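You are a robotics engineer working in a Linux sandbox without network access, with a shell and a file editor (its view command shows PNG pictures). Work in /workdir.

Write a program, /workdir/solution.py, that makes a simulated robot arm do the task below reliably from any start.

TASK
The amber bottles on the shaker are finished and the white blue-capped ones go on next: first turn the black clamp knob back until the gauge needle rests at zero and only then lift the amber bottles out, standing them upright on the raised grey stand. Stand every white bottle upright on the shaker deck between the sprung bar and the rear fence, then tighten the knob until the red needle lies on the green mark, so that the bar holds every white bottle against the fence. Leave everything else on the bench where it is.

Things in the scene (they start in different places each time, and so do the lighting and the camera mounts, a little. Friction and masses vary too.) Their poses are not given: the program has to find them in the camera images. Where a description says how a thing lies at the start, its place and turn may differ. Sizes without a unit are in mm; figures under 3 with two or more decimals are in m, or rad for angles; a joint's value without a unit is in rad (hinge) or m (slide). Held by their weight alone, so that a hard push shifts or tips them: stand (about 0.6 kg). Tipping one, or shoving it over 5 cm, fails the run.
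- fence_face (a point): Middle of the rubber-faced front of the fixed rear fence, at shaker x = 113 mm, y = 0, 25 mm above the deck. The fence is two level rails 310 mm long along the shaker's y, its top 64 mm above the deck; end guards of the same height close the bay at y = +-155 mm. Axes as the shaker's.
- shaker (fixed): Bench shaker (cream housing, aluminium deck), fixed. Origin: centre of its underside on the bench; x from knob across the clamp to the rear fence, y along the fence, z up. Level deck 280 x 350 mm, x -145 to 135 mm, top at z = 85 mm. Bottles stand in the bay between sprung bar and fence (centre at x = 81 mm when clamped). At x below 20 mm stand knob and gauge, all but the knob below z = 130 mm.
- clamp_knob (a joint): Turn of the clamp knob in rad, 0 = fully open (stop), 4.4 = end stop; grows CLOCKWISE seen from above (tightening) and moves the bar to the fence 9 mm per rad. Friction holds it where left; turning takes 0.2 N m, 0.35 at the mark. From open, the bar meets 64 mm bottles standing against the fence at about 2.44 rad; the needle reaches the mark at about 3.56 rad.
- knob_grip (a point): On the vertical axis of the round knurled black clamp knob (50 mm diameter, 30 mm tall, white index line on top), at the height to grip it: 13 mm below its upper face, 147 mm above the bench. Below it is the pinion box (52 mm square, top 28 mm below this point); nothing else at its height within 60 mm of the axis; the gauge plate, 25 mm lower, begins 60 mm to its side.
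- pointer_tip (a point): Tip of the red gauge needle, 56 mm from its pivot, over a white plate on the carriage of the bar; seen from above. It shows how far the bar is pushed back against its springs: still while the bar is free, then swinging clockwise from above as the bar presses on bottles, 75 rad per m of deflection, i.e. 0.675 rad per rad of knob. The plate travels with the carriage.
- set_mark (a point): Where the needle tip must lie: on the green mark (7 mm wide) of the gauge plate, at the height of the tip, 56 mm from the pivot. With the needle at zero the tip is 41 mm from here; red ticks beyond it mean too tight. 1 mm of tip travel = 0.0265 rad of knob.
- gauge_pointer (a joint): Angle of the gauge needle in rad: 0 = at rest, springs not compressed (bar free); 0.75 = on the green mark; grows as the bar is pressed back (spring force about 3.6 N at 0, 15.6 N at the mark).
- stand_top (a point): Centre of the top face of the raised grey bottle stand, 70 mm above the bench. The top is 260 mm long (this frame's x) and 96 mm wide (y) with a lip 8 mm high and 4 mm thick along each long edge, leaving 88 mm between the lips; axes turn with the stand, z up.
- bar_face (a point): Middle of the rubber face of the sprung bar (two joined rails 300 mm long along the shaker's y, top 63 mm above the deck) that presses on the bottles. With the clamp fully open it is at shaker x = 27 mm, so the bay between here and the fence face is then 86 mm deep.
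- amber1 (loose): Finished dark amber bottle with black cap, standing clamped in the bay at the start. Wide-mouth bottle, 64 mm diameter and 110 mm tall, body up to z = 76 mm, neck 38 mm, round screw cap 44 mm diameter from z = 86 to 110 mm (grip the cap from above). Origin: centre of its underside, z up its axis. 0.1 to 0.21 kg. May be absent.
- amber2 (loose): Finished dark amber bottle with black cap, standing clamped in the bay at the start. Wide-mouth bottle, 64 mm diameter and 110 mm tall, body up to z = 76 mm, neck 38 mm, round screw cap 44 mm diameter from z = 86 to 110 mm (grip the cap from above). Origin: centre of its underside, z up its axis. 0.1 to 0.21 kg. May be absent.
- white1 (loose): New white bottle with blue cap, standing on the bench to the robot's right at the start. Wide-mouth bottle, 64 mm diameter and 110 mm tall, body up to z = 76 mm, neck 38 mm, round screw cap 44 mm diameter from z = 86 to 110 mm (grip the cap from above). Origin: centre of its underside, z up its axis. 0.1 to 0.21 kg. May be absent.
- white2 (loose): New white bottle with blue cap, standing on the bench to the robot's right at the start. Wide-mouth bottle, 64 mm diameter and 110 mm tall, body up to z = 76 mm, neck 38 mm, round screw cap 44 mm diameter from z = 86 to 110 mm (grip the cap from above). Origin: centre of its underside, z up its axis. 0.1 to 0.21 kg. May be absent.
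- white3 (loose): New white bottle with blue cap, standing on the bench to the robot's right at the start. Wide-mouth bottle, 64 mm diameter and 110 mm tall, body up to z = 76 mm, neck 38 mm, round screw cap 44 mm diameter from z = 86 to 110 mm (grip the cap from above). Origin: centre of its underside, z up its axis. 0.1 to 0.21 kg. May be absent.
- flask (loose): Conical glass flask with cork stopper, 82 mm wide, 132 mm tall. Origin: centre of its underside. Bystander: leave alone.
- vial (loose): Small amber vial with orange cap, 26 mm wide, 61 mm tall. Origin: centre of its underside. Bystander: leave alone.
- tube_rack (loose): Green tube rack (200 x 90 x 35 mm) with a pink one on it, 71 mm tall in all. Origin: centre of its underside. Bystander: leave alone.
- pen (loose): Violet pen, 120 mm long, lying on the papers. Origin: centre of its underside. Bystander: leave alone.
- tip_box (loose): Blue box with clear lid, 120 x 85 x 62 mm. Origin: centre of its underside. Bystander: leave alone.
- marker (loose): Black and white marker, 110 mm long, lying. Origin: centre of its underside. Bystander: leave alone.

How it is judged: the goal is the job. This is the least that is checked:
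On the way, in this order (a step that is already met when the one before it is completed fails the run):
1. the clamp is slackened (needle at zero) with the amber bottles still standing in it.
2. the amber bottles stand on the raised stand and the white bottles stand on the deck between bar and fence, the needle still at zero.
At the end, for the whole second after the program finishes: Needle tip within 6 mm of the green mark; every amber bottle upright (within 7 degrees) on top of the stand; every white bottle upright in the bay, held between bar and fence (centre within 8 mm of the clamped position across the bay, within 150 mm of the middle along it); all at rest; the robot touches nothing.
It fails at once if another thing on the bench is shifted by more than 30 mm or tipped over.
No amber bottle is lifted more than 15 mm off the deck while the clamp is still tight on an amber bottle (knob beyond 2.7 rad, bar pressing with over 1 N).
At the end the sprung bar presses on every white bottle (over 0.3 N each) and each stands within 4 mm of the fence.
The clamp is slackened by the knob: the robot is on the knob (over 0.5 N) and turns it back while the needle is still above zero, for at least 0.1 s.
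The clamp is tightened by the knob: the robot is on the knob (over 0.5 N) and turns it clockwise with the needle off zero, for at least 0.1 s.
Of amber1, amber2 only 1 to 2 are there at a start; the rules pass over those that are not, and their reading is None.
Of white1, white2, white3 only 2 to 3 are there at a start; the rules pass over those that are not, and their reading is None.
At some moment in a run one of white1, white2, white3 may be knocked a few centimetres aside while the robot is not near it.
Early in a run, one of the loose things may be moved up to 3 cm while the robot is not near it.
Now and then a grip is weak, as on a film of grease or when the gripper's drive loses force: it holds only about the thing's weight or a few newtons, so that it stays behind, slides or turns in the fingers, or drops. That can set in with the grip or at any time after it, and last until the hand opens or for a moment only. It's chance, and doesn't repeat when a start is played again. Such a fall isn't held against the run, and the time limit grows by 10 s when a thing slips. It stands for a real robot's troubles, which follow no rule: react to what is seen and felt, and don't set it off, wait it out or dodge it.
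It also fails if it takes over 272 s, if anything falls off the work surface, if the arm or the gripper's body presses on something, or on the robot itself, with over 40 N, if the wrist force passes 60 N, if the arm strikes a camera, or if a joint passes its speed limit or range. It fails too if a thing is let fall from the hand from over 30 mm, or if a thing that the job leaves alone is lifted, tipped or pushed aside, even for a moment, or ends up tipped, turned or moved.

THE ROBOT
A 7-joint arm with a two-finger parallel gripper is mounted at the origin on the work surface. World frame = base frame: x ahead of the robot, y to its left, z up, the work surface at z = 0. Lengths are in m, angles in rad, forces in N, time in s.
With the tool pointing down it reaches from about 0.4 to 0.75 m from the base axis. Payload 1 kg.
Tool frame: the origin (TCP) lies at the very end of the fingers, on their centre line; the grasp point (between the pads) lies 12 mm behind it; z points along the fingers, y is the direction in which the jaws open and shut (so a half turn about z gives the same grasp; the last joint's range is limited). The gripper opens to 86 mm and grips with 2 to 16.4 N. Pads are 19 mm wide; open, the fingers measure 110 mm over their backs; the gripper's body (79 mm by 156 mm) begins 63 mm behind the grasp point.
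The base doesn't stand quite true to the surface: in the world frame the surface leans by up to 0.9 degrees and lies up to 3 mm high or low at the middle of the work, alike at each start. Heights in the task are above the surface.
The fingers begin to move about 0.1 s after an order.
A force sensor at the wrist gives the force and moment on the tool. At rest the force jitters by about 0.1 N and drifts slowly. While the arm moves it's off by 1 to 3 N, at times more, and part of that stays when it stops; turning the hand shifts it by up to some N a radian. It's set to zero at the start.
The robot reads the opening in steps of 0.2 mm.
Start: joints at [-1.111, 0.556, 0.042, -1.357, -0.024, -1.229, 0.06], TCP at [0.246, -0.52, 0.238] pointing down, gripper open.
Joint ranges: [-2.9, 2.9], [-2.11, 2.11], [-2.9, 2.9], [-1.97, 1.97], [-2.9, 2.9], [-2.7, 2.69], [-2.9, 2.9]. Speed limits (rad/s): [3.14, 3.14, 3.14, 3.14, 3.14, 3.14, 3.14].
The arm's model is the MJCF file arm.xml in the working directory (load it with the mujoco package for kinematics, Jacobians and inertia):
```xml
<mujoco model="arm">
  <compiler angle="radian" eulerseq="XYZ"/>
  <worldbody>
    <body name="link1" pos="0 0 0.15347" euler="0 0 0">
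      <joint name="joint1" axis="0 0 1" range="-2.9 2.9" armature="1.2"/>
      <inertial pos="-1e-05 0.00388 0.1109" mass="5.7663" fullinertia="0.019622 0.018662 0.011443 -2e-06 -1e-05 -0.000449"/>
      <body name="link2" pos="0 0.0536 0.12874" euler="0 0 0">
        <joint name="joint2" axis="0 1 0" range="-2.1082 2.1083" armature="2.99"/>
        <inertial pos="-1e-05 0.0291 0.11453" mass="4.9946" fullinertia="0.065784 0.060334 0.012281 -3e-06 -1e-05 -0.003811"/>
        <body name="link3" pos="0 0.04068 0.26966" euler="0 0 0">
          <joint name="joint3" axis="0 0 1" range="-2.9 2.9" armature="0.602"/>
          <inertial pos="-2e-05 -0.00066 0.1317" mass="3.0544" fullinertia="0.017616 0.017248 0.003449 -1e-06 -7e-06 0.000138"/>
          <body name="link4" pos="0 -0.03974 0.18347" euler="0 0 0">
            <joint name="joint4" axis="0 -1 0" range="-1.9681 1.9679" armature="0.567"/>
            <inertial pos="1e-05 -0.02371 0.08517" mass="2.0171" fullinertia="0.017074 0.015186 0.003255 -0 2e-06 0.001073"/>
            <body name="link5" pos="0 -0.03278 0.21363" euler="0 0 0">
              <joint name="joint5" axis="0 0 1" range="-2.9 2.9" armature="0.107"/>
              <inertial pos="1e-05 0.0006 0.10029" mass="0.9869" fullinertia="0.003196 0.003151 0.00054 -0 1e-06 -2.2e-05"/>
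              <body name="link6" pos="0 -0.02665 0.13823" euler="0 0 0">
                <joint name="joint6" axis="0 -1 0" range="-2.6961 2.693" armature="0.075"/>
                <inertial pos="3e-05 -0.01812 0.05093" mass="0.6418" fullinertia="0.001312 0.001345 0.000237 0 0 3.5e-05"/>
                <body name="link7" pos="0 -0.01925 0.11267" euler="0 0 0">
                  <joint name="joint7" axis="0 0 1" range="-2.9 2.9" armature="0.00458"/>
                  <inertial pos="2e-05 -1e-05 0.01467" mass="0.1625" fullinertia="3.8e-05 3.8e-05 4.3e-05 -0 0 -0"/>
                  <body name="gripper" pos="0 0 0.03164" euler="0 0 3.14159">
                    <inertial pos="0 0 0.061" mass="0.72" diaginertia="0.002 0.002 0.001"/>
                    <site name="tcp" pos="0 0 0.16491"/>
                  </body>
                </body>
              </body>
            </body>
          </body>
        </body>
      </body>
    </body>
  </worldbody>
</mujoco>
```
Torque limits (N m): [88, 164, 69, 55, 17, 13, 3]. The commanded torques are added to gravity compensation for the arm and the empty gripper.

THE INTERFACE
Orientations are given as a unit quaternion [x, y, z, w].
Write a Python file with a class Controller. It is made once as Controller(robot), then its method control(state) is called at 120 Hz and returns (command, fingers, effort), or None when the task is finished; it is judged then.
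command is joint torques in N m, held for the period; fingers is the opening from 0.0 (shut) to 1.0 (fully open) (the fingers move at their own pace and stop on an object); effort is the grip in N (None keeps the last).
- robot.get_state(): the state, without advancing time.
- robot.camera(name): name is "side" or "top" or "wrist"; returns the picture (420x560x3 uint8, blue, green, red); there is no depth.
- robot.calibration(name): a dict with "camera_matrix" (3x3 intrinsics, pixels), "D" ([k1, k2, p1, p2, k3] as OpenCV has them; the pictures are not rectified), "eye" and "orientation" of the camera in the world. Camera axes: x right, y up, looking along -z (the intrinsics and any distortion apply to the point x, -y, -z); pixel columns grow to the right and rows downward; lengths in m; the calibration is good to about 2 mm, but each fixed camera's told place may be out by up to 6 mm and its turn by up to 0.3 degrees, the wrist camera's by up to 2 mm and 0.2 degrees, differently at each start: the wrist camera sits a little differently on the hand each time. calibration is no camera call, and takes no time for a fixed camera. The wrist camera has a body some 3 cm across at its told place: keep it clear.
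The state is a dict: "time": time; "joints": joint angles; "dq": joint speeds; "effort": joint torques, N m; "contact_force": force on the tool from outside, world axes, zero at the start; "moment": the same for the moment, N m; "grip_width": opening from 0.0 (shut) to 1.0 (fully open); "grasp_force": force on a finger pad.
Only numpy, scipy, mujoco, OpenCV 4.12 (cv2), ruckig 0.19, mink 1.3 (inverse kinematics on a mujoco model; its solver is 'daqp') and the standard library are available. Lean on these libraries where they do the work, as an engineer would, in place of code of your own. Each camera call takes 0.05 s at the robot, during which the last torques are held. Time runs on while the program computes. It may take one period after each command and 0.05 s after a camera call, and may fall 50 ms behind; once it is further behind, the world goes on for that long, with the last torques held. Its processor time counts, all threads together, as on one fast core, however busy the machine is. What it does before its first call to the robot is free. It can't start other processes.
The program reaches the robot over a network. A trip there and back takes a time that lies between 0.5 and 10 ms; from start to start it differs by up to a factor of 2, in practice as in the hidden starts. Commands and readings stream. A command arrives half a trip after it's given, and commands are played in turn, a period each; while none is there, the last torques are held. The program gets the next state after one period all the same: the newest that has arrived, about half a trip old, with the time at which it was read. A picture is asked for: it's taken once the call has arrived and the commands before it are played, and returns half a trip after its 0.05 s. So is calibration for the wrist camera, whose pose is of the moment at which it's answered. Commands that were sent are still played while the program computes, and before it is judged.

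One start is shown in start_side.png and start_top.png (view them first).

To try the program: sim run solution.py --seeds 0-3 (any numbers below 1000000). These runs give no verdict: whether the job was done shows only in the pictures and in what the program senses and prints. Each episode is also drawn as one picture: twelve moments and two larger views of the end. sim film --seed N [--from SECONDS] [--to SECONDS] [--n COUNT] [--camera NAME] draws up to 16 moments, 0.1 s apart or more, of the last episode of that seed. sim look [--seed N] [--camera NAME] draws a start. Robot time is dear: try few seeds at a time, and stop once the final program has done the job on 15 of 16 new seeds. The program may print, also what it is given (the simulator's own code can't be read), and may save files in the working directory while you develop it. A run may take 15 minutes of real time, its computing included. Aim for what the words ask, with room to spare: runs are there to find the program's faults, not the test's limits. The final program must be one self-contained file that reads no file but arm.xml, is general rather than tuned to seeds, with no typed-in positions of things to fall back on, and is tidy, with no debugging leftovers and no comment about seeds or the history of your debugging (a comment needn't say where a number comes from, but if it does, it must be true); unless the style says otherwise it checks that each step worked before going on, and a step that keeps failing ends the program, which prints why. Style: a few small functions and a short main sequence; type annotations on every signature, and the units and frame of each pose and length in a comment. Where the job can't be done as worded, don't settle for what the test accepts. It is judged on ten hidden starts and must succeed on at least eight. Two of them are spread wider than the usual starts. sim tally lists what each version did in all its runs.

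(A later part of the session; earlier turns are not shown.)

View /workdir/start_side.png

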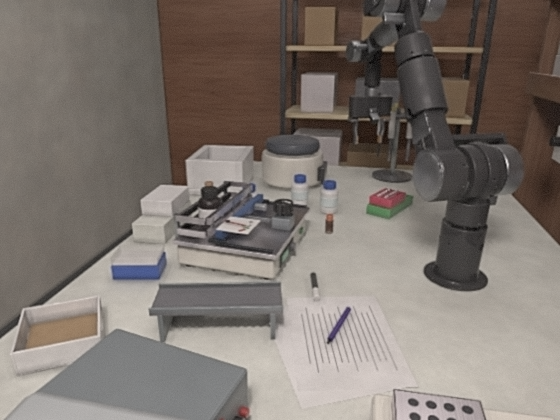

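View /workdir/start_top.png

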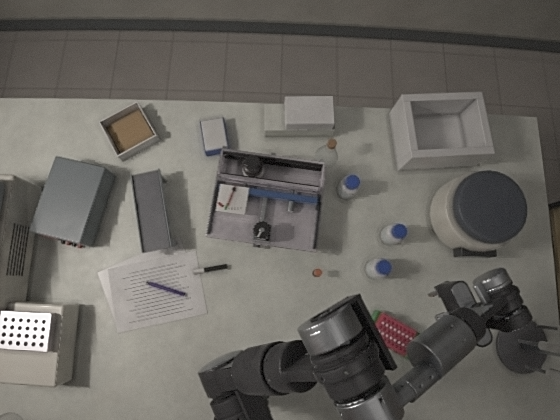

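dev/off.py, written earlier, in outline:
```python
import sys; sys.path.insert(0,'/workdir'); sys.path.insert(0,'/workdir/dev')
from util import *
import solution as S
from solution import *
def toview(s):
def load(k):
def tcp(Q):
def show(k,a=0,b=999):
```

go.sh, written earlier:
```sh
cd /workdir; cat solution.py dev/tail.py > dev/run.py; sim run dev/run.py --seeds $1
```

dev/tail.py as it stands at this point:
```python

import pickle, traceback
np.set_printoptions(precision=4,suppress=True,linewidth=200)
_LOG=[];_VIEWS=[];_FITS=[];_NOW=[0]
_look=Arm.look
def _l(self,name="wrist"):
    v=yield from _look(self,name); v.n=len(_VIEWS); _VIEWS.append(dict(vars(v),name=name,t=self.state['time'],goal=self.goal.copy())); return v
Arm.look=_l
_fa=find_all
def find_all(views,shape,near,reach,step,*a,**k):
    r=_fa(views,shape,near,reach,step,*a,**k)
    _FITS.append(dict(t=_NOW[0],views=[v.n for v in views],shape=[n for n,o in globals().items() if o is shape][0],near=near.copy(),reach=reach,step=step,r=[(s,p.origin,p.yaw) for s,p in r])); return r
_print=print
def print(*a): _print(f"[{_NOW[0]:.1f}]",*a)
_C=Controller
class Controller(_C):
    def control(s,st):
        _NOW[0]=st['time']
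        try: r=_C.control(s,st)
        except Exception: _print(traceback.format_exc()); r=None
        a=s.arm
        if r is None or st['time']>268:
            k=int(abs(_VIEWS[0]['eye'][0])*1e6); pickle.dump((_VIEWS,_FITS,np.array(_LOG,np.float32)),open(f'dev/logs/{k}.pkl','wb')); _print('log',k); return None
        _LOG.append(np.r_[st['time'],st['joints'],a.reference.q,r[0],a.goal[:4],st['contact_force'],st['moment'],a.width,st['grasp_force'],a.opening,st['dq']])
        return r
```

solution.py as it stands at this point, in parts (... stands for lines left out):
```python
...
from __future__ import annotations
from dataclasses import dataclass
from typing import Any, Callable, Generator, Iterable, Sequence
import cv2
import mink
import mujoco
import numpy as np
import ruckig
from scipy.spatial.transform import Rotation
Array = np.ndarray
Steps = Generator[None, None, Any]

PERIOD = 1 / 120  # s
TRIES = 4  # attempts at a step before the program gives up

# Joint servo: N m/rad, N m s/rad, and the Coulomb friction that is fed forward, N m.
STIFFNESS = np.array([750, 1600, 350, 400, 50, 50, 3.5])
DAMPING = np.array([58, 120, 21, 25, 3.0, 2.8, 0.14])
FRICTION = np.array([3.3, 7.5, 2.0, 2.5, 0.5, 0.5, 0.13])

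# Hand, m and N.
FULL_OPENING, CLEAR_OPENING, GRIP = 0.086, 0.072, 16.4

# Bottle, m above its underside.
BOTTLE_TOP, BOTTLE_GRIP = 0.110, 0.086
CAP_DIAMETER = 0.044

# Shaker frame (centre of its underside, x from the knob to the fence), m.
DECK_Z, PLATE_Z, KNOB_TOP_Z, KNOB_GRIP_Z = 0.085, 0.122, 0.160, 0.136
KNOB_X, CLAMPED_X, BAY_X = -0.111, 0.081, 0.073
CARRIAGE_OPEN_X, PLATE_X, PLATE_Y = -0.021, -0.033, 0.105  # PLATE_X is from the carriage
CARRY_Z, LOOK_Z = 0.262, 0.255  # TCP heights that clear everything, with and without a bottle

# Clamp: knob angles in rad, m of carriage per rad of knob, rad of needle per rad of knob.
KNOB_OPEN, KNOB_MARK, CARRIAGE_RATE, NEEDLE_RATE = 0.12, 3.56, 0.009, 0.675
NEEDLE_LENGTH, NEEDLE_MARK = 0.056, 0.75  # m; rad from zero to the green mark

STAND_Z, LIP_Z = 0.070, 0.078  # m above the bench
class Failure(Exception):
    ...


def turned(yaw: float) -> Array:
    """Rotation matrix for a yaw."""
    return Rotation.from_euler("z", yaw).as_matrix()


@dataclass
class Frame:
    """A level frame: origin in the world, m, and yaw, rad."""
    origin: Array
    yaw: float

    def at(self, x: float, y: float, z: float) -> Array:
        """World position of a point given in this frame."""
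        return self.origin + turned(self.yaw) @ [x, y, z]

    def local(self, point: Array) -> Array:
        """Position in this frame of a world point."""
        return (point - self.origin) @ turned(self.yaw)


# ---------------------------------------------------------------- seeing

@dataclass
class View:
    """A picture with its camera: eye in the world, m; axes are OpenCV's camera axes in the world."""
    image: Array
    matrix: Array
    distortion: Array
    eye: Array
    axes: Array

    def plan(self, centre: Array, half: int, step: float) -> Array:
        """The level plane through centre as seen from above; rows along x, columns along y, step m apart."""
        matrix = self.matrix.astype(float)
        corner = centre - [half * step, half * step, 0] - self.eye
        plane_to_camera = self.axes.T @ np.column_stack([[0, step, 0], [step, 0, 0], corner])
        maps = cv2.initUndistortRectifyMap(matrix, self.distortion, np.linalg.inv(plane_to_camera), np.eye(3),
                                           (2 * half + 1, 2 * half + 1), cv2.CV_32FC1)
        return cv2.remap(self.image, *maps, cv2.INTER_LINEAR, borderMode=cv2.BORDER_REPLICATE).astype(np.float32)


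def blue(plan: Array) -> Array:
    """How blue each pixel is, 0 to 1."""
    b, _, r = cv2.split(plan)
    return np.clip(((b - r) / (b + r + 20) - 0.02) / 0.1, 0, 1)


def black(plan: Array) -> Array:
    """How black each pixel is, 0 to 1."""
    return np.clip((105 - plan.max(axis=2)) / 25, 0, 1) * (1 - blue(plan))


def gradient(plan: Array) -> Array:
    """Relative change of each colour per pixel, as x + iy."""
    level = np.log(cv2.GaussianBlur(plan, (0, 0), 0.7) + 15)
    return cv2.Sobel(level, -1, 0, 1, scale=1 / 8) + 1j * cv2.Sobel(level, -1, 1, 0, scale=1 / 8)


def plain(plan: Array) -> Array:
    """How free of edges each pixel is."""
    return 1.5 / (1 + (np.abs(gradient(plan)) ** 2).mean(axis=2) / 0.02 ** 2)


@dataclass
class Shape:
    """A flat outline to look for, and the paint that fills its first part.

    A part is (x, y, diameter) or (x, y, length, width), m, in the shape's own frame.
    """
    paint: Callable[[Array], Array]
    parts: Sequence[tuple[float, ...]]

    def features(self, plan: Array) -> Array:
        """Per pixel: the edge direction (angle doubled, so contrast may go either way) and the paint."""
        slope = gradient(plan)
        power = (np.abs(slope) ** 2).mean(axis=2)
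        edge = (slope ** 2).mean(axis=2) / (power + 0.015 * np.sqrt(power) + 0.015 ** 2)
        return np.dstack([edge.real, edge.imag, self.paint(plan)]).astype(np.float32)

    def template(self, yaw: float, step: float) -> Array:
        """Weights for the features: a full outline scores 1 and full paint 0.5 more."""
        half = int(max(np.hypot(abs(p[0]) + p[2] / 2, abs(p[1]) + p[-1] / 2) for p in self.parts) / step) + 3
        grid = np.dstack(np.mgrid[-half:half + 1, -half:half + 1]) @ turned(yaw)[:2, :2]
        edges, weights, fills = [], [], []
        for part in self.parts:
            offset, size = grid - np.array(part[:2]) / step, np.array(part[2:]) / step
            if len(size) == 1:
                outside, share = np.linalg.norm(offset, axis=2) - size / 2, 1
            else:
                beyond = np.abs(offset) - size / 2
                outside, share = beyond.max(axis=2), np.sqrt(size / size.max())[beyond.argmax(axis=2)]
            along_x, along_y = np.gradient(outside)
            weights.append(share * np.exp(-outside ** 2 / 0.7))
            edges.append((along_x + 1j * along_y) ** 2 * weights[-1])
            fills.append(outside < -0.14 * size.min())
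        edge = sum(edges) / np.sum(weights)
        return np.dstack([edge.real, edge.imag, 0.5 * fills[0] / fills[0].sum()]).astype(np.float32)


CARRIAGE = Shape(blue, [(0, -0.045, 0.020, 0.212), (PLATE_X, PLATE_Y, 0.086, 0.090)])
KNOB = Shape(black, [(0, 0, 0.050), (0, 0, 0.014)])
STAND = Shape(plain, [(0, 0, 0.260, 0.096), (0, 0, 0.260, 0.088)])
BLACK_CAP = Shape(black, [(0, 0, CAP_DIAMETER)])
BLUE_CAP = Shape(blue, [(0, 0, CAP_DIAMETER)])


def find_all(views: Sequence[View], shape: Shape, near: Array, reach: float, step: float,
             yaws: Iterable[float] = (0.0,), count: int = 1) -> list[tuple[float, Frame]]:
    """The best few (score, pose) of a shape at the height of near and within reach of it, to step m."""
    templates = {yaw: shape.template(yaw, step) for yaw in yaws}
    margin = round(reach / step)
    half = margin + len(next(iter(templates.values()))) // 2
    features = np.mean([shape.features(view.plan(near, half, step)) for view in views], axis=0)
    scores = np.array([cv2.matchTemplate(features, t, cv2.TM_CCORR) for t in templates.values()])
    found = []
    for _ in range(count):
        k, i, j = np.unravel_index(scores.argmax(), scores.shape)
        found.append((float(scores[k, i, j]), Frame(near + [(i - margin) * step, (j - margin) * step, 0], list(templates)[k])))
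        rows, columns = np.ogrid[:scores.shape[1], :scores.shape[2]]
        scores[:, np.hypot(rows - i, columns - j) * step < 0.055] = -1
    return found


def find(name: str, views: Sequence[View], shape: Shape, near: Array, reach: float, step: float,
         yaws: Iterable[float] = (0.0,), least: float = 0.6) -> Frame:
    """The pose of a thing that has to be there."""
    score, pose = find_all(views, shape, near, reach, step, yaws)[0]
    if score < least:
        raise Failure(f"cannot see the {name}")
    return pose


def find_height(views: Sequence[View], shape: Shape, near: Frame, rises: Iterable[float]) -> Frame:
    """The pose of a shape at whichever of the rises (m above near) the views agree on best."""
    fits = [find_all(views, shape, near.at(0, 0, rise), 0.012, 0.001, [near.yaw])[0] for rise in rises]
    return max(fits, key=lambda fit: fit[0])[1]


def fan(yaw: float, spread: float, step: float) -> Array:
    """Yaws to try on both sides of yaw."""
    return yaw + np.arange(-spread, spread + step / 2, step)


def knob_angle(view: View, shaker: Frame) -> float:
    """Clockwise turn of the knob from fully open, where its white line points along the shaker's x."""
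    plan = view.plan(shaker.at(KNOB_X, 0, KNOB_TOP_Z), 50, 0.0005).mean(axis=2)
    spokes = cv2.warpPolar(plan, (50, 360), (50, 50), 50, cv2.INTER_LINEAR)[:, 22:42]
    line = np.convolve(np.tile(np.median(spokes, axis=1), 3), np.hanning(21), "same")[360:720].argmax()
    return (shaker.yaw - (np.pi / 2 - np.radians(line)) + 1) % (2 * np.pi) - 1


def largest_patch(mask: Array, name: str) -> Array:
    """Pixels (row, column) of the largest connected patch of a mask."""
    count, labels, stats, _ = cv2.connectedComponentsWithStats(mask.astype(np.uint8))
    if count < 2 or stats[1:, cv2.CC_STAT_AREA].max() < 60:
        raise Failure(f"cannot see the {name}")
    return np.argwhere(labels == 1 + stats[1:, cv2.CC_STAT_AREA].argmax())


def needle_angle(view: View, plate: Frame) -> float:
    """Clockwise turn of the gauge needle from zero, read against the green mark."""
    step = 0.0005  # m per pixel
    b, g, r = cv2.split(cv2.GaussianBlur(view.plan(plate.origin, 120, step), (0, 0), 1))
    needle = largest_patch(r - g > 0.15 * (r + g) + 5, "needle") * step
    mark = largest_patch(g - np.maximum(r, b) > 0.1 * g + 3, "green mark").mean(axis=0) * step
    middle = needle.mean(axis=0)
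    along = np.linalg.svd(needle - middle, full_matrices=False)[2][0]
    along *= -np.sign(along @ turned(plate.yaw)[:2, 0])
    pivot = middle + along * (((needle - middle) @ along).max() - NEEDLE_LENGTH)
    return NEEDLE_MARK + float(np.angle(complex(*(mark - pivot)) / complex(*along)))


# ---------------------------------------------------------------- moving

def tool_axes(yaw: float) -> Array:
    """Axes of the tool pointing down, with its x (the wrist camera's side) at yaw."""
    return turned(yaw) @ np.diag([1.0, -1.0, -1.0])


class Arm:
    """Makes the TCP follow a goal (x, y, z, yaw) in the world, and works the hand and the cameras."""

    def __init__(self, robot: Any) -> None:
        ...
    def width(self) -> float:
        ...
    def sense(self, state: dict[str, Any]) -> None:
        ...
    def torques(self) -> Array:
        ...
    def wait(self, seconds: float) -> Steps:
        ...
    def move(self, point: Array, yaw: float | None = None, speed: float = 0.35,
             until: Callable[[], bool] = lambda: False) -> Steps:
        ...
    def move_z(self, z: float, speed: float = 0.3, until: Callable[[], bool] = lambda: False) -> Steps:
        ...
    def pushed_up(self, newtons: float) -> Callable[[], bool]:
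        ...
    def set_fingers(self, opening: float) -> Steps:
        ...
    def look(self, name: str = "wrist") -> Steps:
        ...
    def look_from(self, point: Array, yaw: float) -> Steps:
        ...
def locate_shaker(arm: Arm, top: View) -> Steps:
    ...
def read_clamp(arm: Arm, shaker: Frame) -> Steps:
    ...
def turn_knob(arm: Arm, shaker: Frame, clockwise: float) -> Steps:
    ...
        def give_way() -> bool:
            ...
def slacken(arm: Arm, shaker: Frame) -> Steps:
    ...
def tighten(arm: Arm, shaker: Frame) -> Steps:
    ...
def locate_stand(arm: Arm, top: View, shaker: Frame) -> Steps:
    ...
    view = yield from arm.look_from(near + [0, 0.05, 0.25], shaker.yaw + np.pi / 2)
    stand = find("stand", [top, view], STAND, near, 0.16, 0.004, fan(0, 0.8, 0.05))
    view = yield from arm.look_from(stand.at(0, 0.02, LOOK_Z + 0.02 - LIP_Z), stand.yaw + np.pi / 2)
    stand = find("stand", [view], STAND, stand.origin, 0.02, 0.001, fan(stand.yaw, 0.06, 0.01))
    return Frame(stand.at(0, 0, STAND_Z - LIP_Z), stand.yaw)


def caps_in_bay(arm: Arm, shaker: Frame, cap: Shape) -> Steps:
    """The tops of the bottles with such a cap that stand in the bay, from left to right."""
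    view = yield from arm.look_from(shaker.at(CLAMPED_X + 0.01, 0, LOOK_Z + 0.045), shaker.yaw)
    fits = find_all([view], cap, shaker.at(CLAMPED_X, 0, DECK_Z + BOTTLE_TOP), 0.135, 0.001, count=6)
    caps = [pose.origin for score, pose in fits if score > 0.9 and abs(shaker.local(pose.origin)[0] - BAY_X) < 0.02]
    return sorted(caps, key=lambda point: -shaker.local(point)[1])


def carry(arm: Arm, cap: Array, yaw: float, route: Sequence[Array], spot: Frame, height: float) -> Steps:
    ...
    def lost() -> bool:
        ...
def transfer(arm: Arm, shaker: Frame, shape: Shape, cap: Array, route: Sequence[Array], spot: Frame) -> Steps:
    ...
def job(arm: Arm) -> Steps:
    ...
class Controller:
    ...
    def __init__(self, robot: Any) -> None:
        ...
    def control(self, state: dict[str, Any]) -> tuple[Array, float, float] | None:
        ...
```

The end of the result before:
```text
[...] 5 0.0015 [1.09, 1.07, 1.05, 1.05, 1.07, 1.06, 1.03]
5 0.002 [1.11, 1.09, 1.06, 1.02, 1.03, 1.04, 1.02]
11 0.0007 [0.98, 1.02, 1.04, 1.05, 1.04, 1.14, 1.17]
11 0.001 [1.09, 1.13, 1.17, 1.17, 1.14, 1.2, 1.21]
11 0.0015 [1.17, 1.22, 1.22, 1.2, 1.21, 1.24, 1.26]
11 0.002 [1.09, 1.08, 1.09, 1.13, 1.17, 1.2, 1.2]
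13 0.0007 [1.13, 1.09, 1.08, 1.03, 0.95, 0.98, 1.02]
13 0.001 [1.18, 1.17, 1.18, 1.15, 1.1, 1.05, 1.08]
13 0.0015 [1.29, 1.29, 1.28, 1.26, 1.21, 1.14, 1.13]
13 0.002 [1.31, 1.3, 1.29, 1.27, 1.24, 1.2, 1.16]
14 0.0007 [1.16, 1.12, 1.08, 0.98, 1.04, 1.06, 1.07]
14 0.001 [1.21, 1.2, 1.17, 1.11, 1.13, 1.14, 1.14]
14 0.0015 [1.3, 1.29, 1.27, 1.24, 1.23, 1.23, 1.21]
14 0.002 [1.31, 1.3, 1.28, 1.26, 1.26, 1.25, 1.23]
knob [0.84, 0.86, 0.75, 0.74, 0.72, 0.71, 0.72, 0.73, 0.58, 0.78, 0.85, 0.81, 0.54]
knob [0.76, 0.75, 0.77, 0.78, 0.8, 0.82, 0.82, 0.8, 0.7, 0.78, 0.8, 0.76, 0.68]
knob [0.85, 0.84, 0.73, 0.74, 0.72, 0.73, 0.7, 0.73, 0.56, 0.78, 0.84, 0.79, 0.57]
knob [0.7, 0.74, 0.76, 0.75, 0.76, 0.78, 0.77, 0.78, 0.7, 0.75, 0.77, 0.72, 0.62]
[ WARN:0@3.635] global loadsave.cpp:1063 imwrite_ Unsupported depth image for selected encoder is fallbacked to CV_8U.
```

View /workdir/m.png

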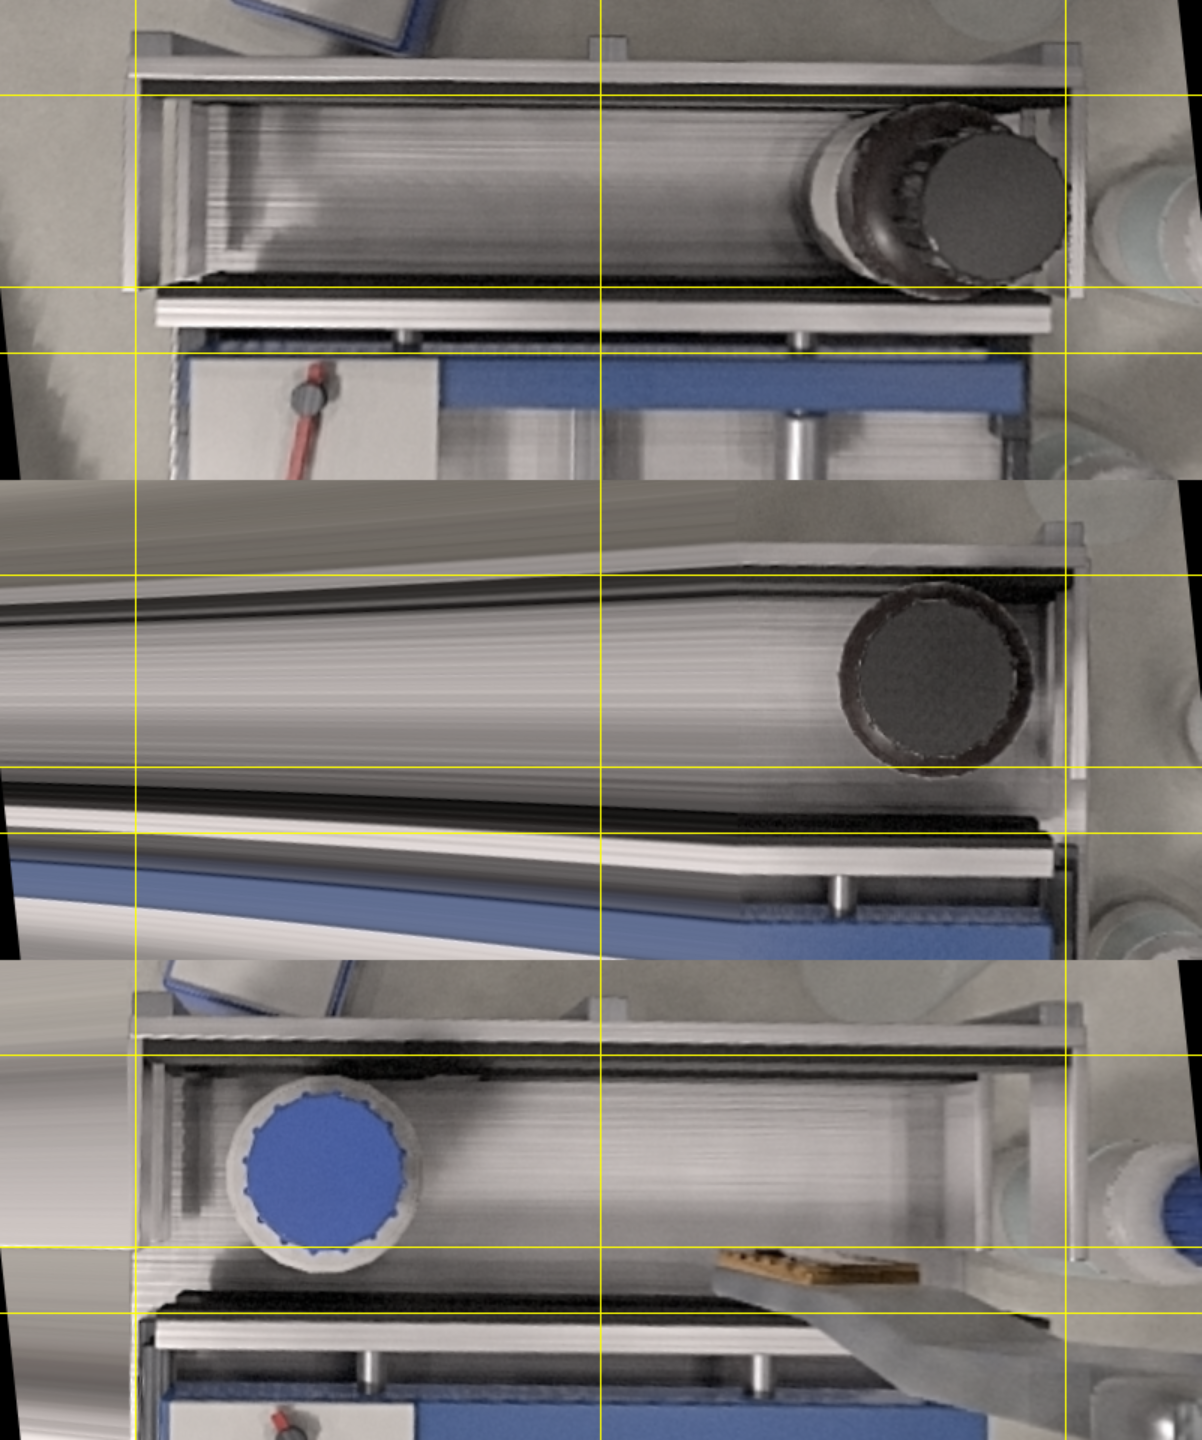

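```bash
cd /workdir; python - <<'E'
s=open('solution.py').read()
def rep(a,b):
    global s
    assert s.count(a)==1,a
    s=s.replace(a,b)
rep("50, 50, 3.5])","50, 50, 7.0])")
rep("KNOB_X, CLAMPED_X, BAY_X = -0.111, 0.081, 0.073","KNOB_X, CLAMPED_X, BAY_X = -0.110, 0.081, 0.072")
rep("-0.021, -0.033, 0.105","-0.022, -0.034, 0.105")
rep("[(0, 0, 0.050), (0, 0, 0.014)]","[(0, 0, 0.0475), (0, 0, 0.014)]")
rep("BLACK_CAP = Shape(black, [(0, 0, CAP_DIAMETER)])","BLACK_CAP = Shape(black, [(0, 0, 0.043)])")
rep("BLUE_CAP = Shape(blue, [(0, 0, CAP_DIAMETER)])","BLUE_CAP = Shape(blue, [(0, 0, 0.043)])")
rep("""    plan = view.plan(shaker.at(KNOB_X, 0, KNOB_TOP_Z), 50, 0.0005).mean(axis=2)
""","""    knob = find("knob", [view], KNOB, shaker.at(KNOB_X, 0, KNOB_TOP_Z), 0.006, 0.0005, least=0.4)
    plan = view.plan(knob.origin, 50, 0.0005).mean(axis=2)
""")
a=s.index("def caps_in_bay"); b=s.index("class Controller")
s=s[:a]+'''@dataclass
class Bench:
    """The two things on the bench that bottles may stand on."""
    shaker: Frame
    stand: Frame

    def floor(self, point: Array) -> float:
        """Height above the bench of whatever is under point: the bay's deck, the stand or the bench itself."""
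        if np.all(np.abs(self.shaker.local(point)[:2] - [BAY_X, 0]) < [0.03, 0.14]):
            return DECK_Z
        return STAND_Z if np.all(np.abs(self.stand.local(point)[:2]) < [0.13, 0.03]) else 0.0

    def upright(self, view: View, cap: Shape, near: Array, reach: float, step: float = 0.0015) -> list[Array]:
        """The tops of the bottles with such a cap that stand within reach of near, the nearest first."""
        tops = []
        for floor in (0.0, STAND_Z, DECK_Z):
            level = np.append(near[:2], self.shaker.origin[2] + floor + BOTTLE_TOP)
            tops += [pose.origin for score, pose in find_all([view], cap, level, reach, step, count=5)
                     if score > 0.88 and self.floor(pose.origin) == floor]
        return sorted(tops, key=lambda top: apart(top, near))


def apart(one: Array, other: Array) -> float:
    """Level distance between two points."""
    return float(np.linalg.norm(one[:2] - other[:2]))


def bottles_in_bay(arm: Arm, bench: Bench, cap: Shape) -> Steps:
    """The tops of the bottles with such a cap that stand in the bay, from left to right."""
    shaker = bench.shaker
    view = yield from arm.look_from(shaker.at(CLAMPED_X + 0.01, 0, LOOK_Z + 0.045), shaker.yaw)
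    tops = [top for top in bench.upright(view, cap, shaker.at(BAY_X, 0, 0), 0.14) if bench.floor(top) == DECK_Z]
    return sorted(tops, key=lambda top: -shaker.local(top)[1])


def whites_on_bench(arm: Arm, bench: Bench) -> Steps:
    """The tops of the white bottles that stand to the right of the shaker, from left to right."""
    view = yield from arm.look("top")
    tops = bench.upright(view, BLUE_CAP, bench.shaker.at(-0.05, -0.38, 0), 0.28, 0.002)
    return sorted((top for top in tops if bench.floor(top) == 0), key=lambda top: -bench.shaker.local(top)[1])


def hand_yaw(bench: Bench, top: Array, others: Sequence[Array] = ()) -> float:
    """Yaw to grip a bottle with: jaws across the bay if joint 7 allows it and the fingers clear the others."""
    def room(yaw: float) -> float:
        fingers = [Frame(top, yaw).at(0, side * 0.042, 0) for side in (-1, 1)]
        return min([0.045] + [apart(finger, other) for finger in fingers for other in others])

    return max(min(bench.shaker.yaw + np.pi / 2, np.arctan2(top[1], top[0]) + 2.0) - np.arange(0, 2, 0.25), key=room)


def sight(arm: Arm, bench: Bench, cap: Shape, near: Array, placed: Sequence[Array]) -> Steps:
    """The top of the closest bottle to near that is not yet placed, seen from straight above; and its neighbours."""
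    for ahead, rise in ((0.0, 0.0), (0.06, 0.04), (0.0, 0.0), (0.0, 0.0)):
        yaw = hand_yaw(bench, near)
        eye = Frame(np.append(near[:2], bench.shaker.origin[2]), yaw).at(ahead, 0, LOOK_Z + rise)
        view = yield from arm.look_from(eye, yaw)
        tops = [top for top in bench.upright(view, cap, near, 0.14) if all(apart(top, p) > 0.03 for p in placed)]
        if tops and apart(tops[0], eye) < 0.025:
            return find("bottle", [view], cap, tops[0], 0.004, 0.001).origin, tops[1:]
        near = tops[0] if tops else near
    raise Failure("a bottle is no longer to be seen standing upright")


def pick(arm: Arm, top: Array, yaw: float) -> Steps:
    """Grip a bottle by its cap; returns whether it is in the hand."""
    yield from arm.move(np.append(top[:2], arm.goal[2]), yaw)
    if (yield from arm.move_z(top[2] - BOTTLE_TOP + BOTTLE_GRIP, 0.15, arm.pushed_up(10))):
        return False
    yield from arm.wait(0.15)
    yield from arm.set_fingers(0)
    return abs(arm.width - CAP_DIAMETER) < 0.005


def route(bench: Bench, start: Array, spot: Array, placed: Sequence[Array]) -> list[Array]:
    """TCP waypoints from a grip to above spot. They follow the bay, so that the bottle is never over the clamp."""
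    shaker = bench.shaker
    points = [start, spot]
    if bench.floor(start) == DECK_Z:
        points[0] = shaker.at(BAY_X, shaker.local(start)[1], 0)
    if (bench.floor(start) == DECK_Z) != (bench.floor(spot) == DECK_Z):
        outside = spot if bench.floor(start) == DECK_Z else start
        points.insert(1, shaker.at(BAY_X, np.copysign(0.21, shaker.local(outside)[1]), 0))
    passed = np.concatenate([np.linspace(a, b, 40) for a, b in zip(points, points[1:])])
    in_the_way = [top[2] for top in placed if min(apart(top, point) for point in passed) < 0.068]
    height = max([shaker.origin[2] + CARRY_Z] + [z + BOTTLE_GRIP + 0.02 for z in in_the_way])
    return [np.append(point[:2], height) for point in points]


def carry(arm: Arm, waypoints: Sequence[Array], spot: Frame) -> Steps:
    """Take the gripped bottle along the waypoints and lower it until it stands on spot; stop if it is lost."""
    def lost() -> bool:
        return arm.width < CAP_DIAMETER - 0.008

    for n, point in enumerate(waypoints):
        if (yield from arm.move(point, spot.yaw if n else None, 0.3, lost)):
            return
    yield from arm.wait(0.1)
    hit = arm.pushed_up(8)
    # The slow part begins high enough for a bottle that has slid down in the fingers.
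    if not (yield from arm.move_z(spot.origin[2] + BOTTLE_GRIP + 0.028, 0.15, lambda: lost() or hit())):
        yield from arm.wait(0.2)
        yield from arm.move_z(spot.origin[2] + BOTTLE_GRIP - 0.012, 0.025, arm.pushed_up(4))


def transfer(arm: Arm, bench: Bench, cap: Shape, near: Array, spot: Frame, placed: Sequence[Array]) -> Steps:
    """Stand the bottle at near on spot, fetching it again from wherever it slips; returns its top."""
    for attempt in range(TRIES + 1):
        top, others = yield from sight(arm, bench, cap, near, placed)
        if attempt and apart(top, spot.origin) < 0.012:
            return top
        if attempt < TRIES:
            if (yield from pick(arm, top, hand_yaw(bench, top, [*others, *placed]))):
                yield from carry(arm, route(bench, top, spot.origin, placed), spot)
            near = arm.goal[:3].copy()
            yield from arm.set_fingers(CLEAR_OPENING)
            yield from arm.move_z(max(near[2], bench.shaker.origin[2] + LOOK_Z))
    raise Failure("a bottle cannot be brought to its place")


def unload(arm: Arm, bench: Bench, ambers: Sequence[Array]) -> Steps:
    """Stand the amber bottles on the stand, the first at the end that is further from the bay."""
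    placed: list[Array] = []
    for top, x in zip(ambers, (-0.05, 0.05)):
        spot = Frame(bench.stand.at(x, 0, 0), bench.stand.yaw + np.pi / 2)
        placed.append((yield from transfer(arm, bench, BLACK_CAP, top, spot, placed)))
        print(f"amber bottle {len(placed)} stands on the stand")


def load(arm: Arm, bench: Bench) -> Steps:
    """Stand the white bottles in the bay, filling it from the far end; returns how many there are."""
    placed: list[Array] = []
    for y in (0.085, 0.0, -0.085):
        waiting = yield from whites_on_bench(arm, bench)
        if not waiting:
            break
        spot = Frame(bench.shaker.at(BAY_X, y, DECK_Z), bench.shaker.yaw + np.pi / 2)
        placed.append((yield from transfer(arm, bench, BLUE_CAP, waiting[0], spot, placed)))
        print(f"white bottle {len(placed)} stands in the bay")
    return len(placed)


def job(arm: Arm) -> Steps:
    """The whole task."""
    top = yield from arm.look("top")
    shaker = yield from locate_shaker(arm, top)
    bench = Bench(shaker, (yield from locate_stand(arm, top, shaker)))
    ambers = yield from bottles_in_bay(arm, bench, BLACK_CAP)
    yield from slacken(arm, shaker)
    yield from unload(arm, bench, ambers)
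    whites = yield from load(arm, bench)
    yield from tighten(arm, shaker)
    print(whites, [shaker.local(p) for p in (yield from bottles_in_bay(arm, bench, BLUE_CAP))])


'''+s[b:]
open('solution.py','w').write(s)
t=open('dev/tail.py').read()
t=t.replace("_C=Controller","""_carry=carry
def carry(arm,w,spot):
    t0=_NOW[0]; n=len(_LOG); yield from _carry(arm,w,spot)
    g=np.array(_LOG[n:]); weak=g[g[:,33]<14,0]
    print(f"  carry {_NOW[0]-t0:.1f}s dz={1000*(arm.goal[2]-spot.origin[2]-BOTTLE_GRIP):.1f} w={arm.width*1000:.1f} h={w[0][2]:.3f}", f"WEAK {weak[0]-t0:.2f}..{weak[-1]-t0:.2f} min {g[:,33].min():.1f}" if len(weak) else "", "LOST" if arm.width<0.036 else "")
_sight=sight
def sight(arm,bench,cap,near,placed):
    r=yield from _sight(arm,bench,cap,near,placed); print("  sight",1000*(r[0]-near)[:2].round(4),"shaker",1000*bench.shaker.local(r[0]).round(4),"n",len(r[1])); return r
_ls=locate_shaker
def locate_shaker(arm,top):
    r=yield from _ls(arm,top); print(r.origin,round(r.yaw,3),arm.camera_error); return r
_C=Controller""")
open('dev/tail.py','w').write(t)
E
cd dev; python -c "
from off import *
vs,V,F,L=load(298146) if 0 else __import__('off').__dict__['load'](298146)
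for y in (0.105,):
  for px in (-0.033,-0.0335,-0.034,-0.035):
    C=Shape(blue, [(0, -0.045, 0.020, 0.212), (px, y, 0.086, 0.090)])
    print(px,find_all(vs[3:5],C,np.array([0.5805,-0.017,0.1235]),0.005,0.001,fan(-0.11,0.02,0.002)))
for s in (0.001,0.0007): print(find_all(vs[3:5],Shape(blue, [(0, -0.045, 0.020, 0.212)]),np.array([0.5805,-0.017,0.1235]),0.005,s,fan(-0.11,0.02,0.002)))
for v in vs[3:8]: print(find_all([v],CARRIAGE,np.array([0.5805,-0.017,0.1235]),0.035,0.001,fan(-0.11,0.02,0.002)))
"; cd ..; time bash dev/go.sh 0-3
```

```text
-0.033 [(1.208672046661377, Frame(origin=array([ 0.5805, -0.017 ,  0.1235]), yaw=np.float64(-0.10600000000000002)))]
-0.0335 [(1.2143093347549438, Frame(origin=array([ 0.5805, -0.017 ,  0.1235]), yaw=np.float64(-0.11000000000000001)))]
-0.034 [(1.2156448364257812, Frame(origin=array([ 0.5805, -0.017 ,  0.1235]), yaw=np.float64(-0.11400000000000002)))]
-0.035 [(1.2254247665405273, Frame(origin=array([ 0.5815, -0.017 ,  0.1235]), yaw=np.float64(-0.11400000000000002)))]
[(1.2027783393859863, Frame(origin=array([ 0.5815, -0.019 ,  0.1235]), yaw=np.float64(-0.11400000000000002)))]
[(1.1899455785751343, Frame(origin=array([ 0.5805, -0.0184,  0.1235]), yaw=np.float64(-0.11400000000000002)))]
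[(1.2170608043670654, Frame(origin=array([ 0.5805, -0.017 ,  0.1235]), yaw=np.float64(-0.11400000000000002)))]
[(1.2176421880722046, Frame(origin=array([ 0.5815, -0.017 ,  0.1235]), yaw=np.float64(-0.10600000000000002)))]
[(1.2251044511795044, Frame(origin=array([ 0.5815, -0.019 ,  0.1235]), yaw=np.float64(-0.11200000000000002)))]
[(1.2466225624084473, Frame(origin=array([ 0.5805, -0.019 ,  0.1235]), yaw=np.float64(-0.12200000000000001)))]
[(1.233898639678955, Frame(origin=array([ 0.5515, -0.015 ,  0.1235]), yaw=np.float64(-0.11600000000000002)))]
seed 0: stopped at 49.28 s: the force at the wrist passed 60 N (49.28 s, 3.67 s of it while the program computed)
  peaks (forces smoothed over 0.04 s; joint_speed as a share of its limit): {'wrist_N': 60.88, 'joint_speed': 0.59}
  printed:
    [10.5] [ 0.5699 -0.0172  0.0015] -0.111 [0.0007 0.0012 0.    ]
    [20.5] knob at 3.50 rad, needle at 0.68 rad
    [31.1] knob at 0.10 rad, needle at -0.00 rad
    [33.1]   sight [0.  0.5] shaker [  79.8 -110.3  195. ] n 0
    [41.5]   carry 5.8s dz=2.3 w=44.0 h=0.263  
    [44.0]   sight [-1.5  0. ] shaker [-121.2  338.7  180. ] n 0
    [44.0] amber bottle 1 stands on the stand
    [47.1]   sight [-4.5 -1.5] shaker [-171.2 -217.9  110. ] n 1
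seed 1: ran (87.65 s, 3.8 s of it while the program computed)
  peaks (forces smoothed over 0.04 s; joint_speed as a share of its limit): {'wrist_N': 7.23, 'joint_speed': 0.54}
  printed:
    [10.6] [0.5351 0.0814 0.    ] 0.113 [0.0007 0.0028 0.    ]
    [19.6] knob at 3.52 rad, needle at 0.69 rad
    [30.2] knob at 0.11 rad, needle at 0.00 rad
    [32.3]   sight [ 2. -1.] shaker [ 82.3  73.3 195. ] n 0
    [40.0]   carry 5.2s dz=1.0 w=44.0 h=0.262  
    [42.5]   sight [ 0. -1.] shaker [-71.3 323.  180. ] n 0
    [42.5] amber bottle 1 stands on the stand
    [45.8]   sight [  6.  -10.5] shaker [ -49.  -300.1  110. ] n 1
    [54.7]   carry 5.8s dz=-0.4 w=44.0 h=0.262  
    [57.1]   sight [0. 1.] shaker [ 72.1  86.  195. ] n 0
    [57.1] white bottle 1 stands in the bay
    [60.0]   sight [ 6.  -9.5] shaker [-162.5 -342.6  110. ] n 0
    [69.0]   carry 5.9s dz=-1.7 w=44.0 h=0.262  
    [71.4]   sight [0. 1.] shaker [ 72.1   1.  195. ] n 0
    [71.4] white bottle 2 stands in the bay
    [74.1] knob at 0.10 rad, needle at -0.00 rad
    [84.8] knob at 3.57 rad, needle at 0.76 rad
    [86.1] 2 [array([0.0818, 0.0864, 0.195 ]), array([0.0826, 0.0003, 0.195 ])]
    [86.1] done
    log 280763
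seed 2: ran (113.59 s, 4.33 s of it while the program computed)
  peaks (forces smoothed over 0.04 s; joint_speed as a share of its limit): {'wrist_N': 6.92, 'joint_speed': 0.97}
  printed:
    [10.4] [ 0.566  -0.1087  0.0015] -0.1 [0.0008 0.0009 0.    ]
    [19.7] knob at 3.43 rad, needle at 0.65 rad
    [30.2] knob at 0.13 rad, needle at -0.00 rad
    [32.3]   sight [1.5 2.5] shaker [ 81.3  87.9 195. ] n 0
    [40.0]   carry 5.2s dz=1.6 w=44.0 h=0.263  
    [42.5]   sight [0. 0.] shaker [-117.1  346.7  180. ] n 0
    [42.5] amber bottle 1 stands on the stand
    [44.8]   sight [-0.5 -3.5] shaker [  81.6 -100.5  195. ] n 0
    [53.1]   carry 5.8s dz=1.2 w=44.0 h=0.263  
    [55.6]   sight [1.  1.5] shaker [-16.5 355.3 180. ] n 0
    [55.6] amber bottle 2 stands on the stand
    [58.9]   sight [-5.5 -4. ] shaker [-218.1 -282.3  110. ] n 1
    [68.5]   carry 6.5s dz=-3.2 w=44.0 h=0.263  
    [71.0]   sight [0.  0.5] shaker [ 72.   85.5 195. ] n 0
    [71.0] white bottle 1 stands in the bay
    [73.6]   sight [-0.5 -3. ] shaker [  25.6 -317.1  110. ] n 1
    [82.2]   carry 5.5s dz=-0.4 w=44.0 h=0.263  
    [84.6]   sight [ 0. -4.] shaker [ 72.4  -4.  195. ] n 0
    [84.6] white bottle 2 stands in the bay
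    [87.2]   sight [-4.5 -3. ] shaker [ -78.9 -357.8  110. ] n 0
    [95.6]   carry 5.5s dz=-1.1 w=44.0 h=0.263  
    [98.1]   sight [0.  1.5] shaker [ 71.9 -83.5 195. ] n 0
    [98.1] white bottle 3 stands in the bay
    [100.2] knob at 0.13 rad, needle at 0.00 rad
    [110.9] knob at 3.51 rad, needle at 0.74 rad
    [112.2] 3 [array([0.0814, 0.0869, 0.195 ]), array([ 0.0814, -0.0036,  0.195 ]), array([ 0.0802, -0.0821,  0.195 ])]
    [112.2] done
    log 292223
seed 3: ran (119.87 s, 4.17 s of it while the program computed)
  peaks (forces smoothed over 0.04 s; joint_speed as a share of its limit): {'wrist_N': 5.47, 'joint_speed': 0.57}
  printed:
    [10.8] [0.5554 0.0487 0.003 ] 0.025 [-0.0005  0.0015  0.    ]
    [19.9] knob at 3.53 rad, needle at 0.75 rad
    [30.6] knob at 0.16 rad, needle at -0.01 rad
    [32.6]   sight [0.  1.5] shaker [ 82.2 107.8 195. ] n 0
    [35.8]   carry 0.6s dz=77.3 w=0.5 h=0.265 WEAK 0.33..0.62 min 0.0 LOST
    [38.2]   sight [ 2. -1.] shaker [ 77.2 106.7 195. ] n 0
    [45.8]   carry 5.1s dz=3.1 w=43.8 h=0.265 WEAK 0.00..0.23 min 4.0 
    [48.3]   sight [ 1.5 -1.5] shaker [-92.1 348.8 180. ] n 0
    [48.3] amber bottle 1 stands on the stand
    [50.6]   sight [2.5 1.5] shaker [ 81.6 -76.8 195. ] n 0
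    [58.7]   carry 5.6s dz=1.2 w=44.0 h=0.265  
    [61.2]   sight [1.5 0. ] shaker [  8.  348.8 180. ] n 0
    [61.2] amber bottle 2 stands on the stand
    [64.6]   sight [1.5 3. ] shaker [  38.1 -277.2  110. ] n 0
    [73.4]   carry 5.7s dz=0.2 w=44.0 h=0.265  
    [75.8]   sight [0. 3.] shaker [ 72.1  88.  195. ] n 0
    [75.8] white bottle 1 stands in the bay
    [78.5]   sight [-2.5  1.5] shaker [-203.6 -340.6  110. ] n 1
    [87.7]   carry 6.2s dz=-2.7 w=44.0 h=0.265  
    [90.1]   sight [1.  1.5] shaker [ 73.    1.5 195. ] n 0
    [90.1] white bottle 2 stands in the bay
    [93.0]   sight [ 0. -1.] shaker [ -60.8 -490.8  110. ] n 0
    [101.9]   carry 5.8s dz=-0.2 w=44.0 h=0.265  
    [104.4]   sight [0. 2.] shaker [ 72. -83. 195.] n 0
    [104.4] white bottle 3 stands in the bay
    [106.5] knob at 0.15 rad, needle at -0.00 rad
    [117.2] knob at 3.52 rad, needle at 0.74 rad
    [118.4] 3 [array([0.0832, 0.0867, 0.195 ]), array([0.0825, 0.0012, 0.195 ]), array([ 0.0805, -0.0812,  0.195 ])]
    [118.4] done
    log 305257
seed 0 drawn, picture: /workdir/pics/film_19_0.png
seed 1 drawn, picture: /workdir/pics/film_19_1.png
seed 2 drawn, picture: /workdir/pics/film_19_2.png
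seed 3 drawn, picture: /workdir/pics/film_19_3.png
4 run

real	3m58.941s
user	0m0.052s
sys	0m0.008s
```

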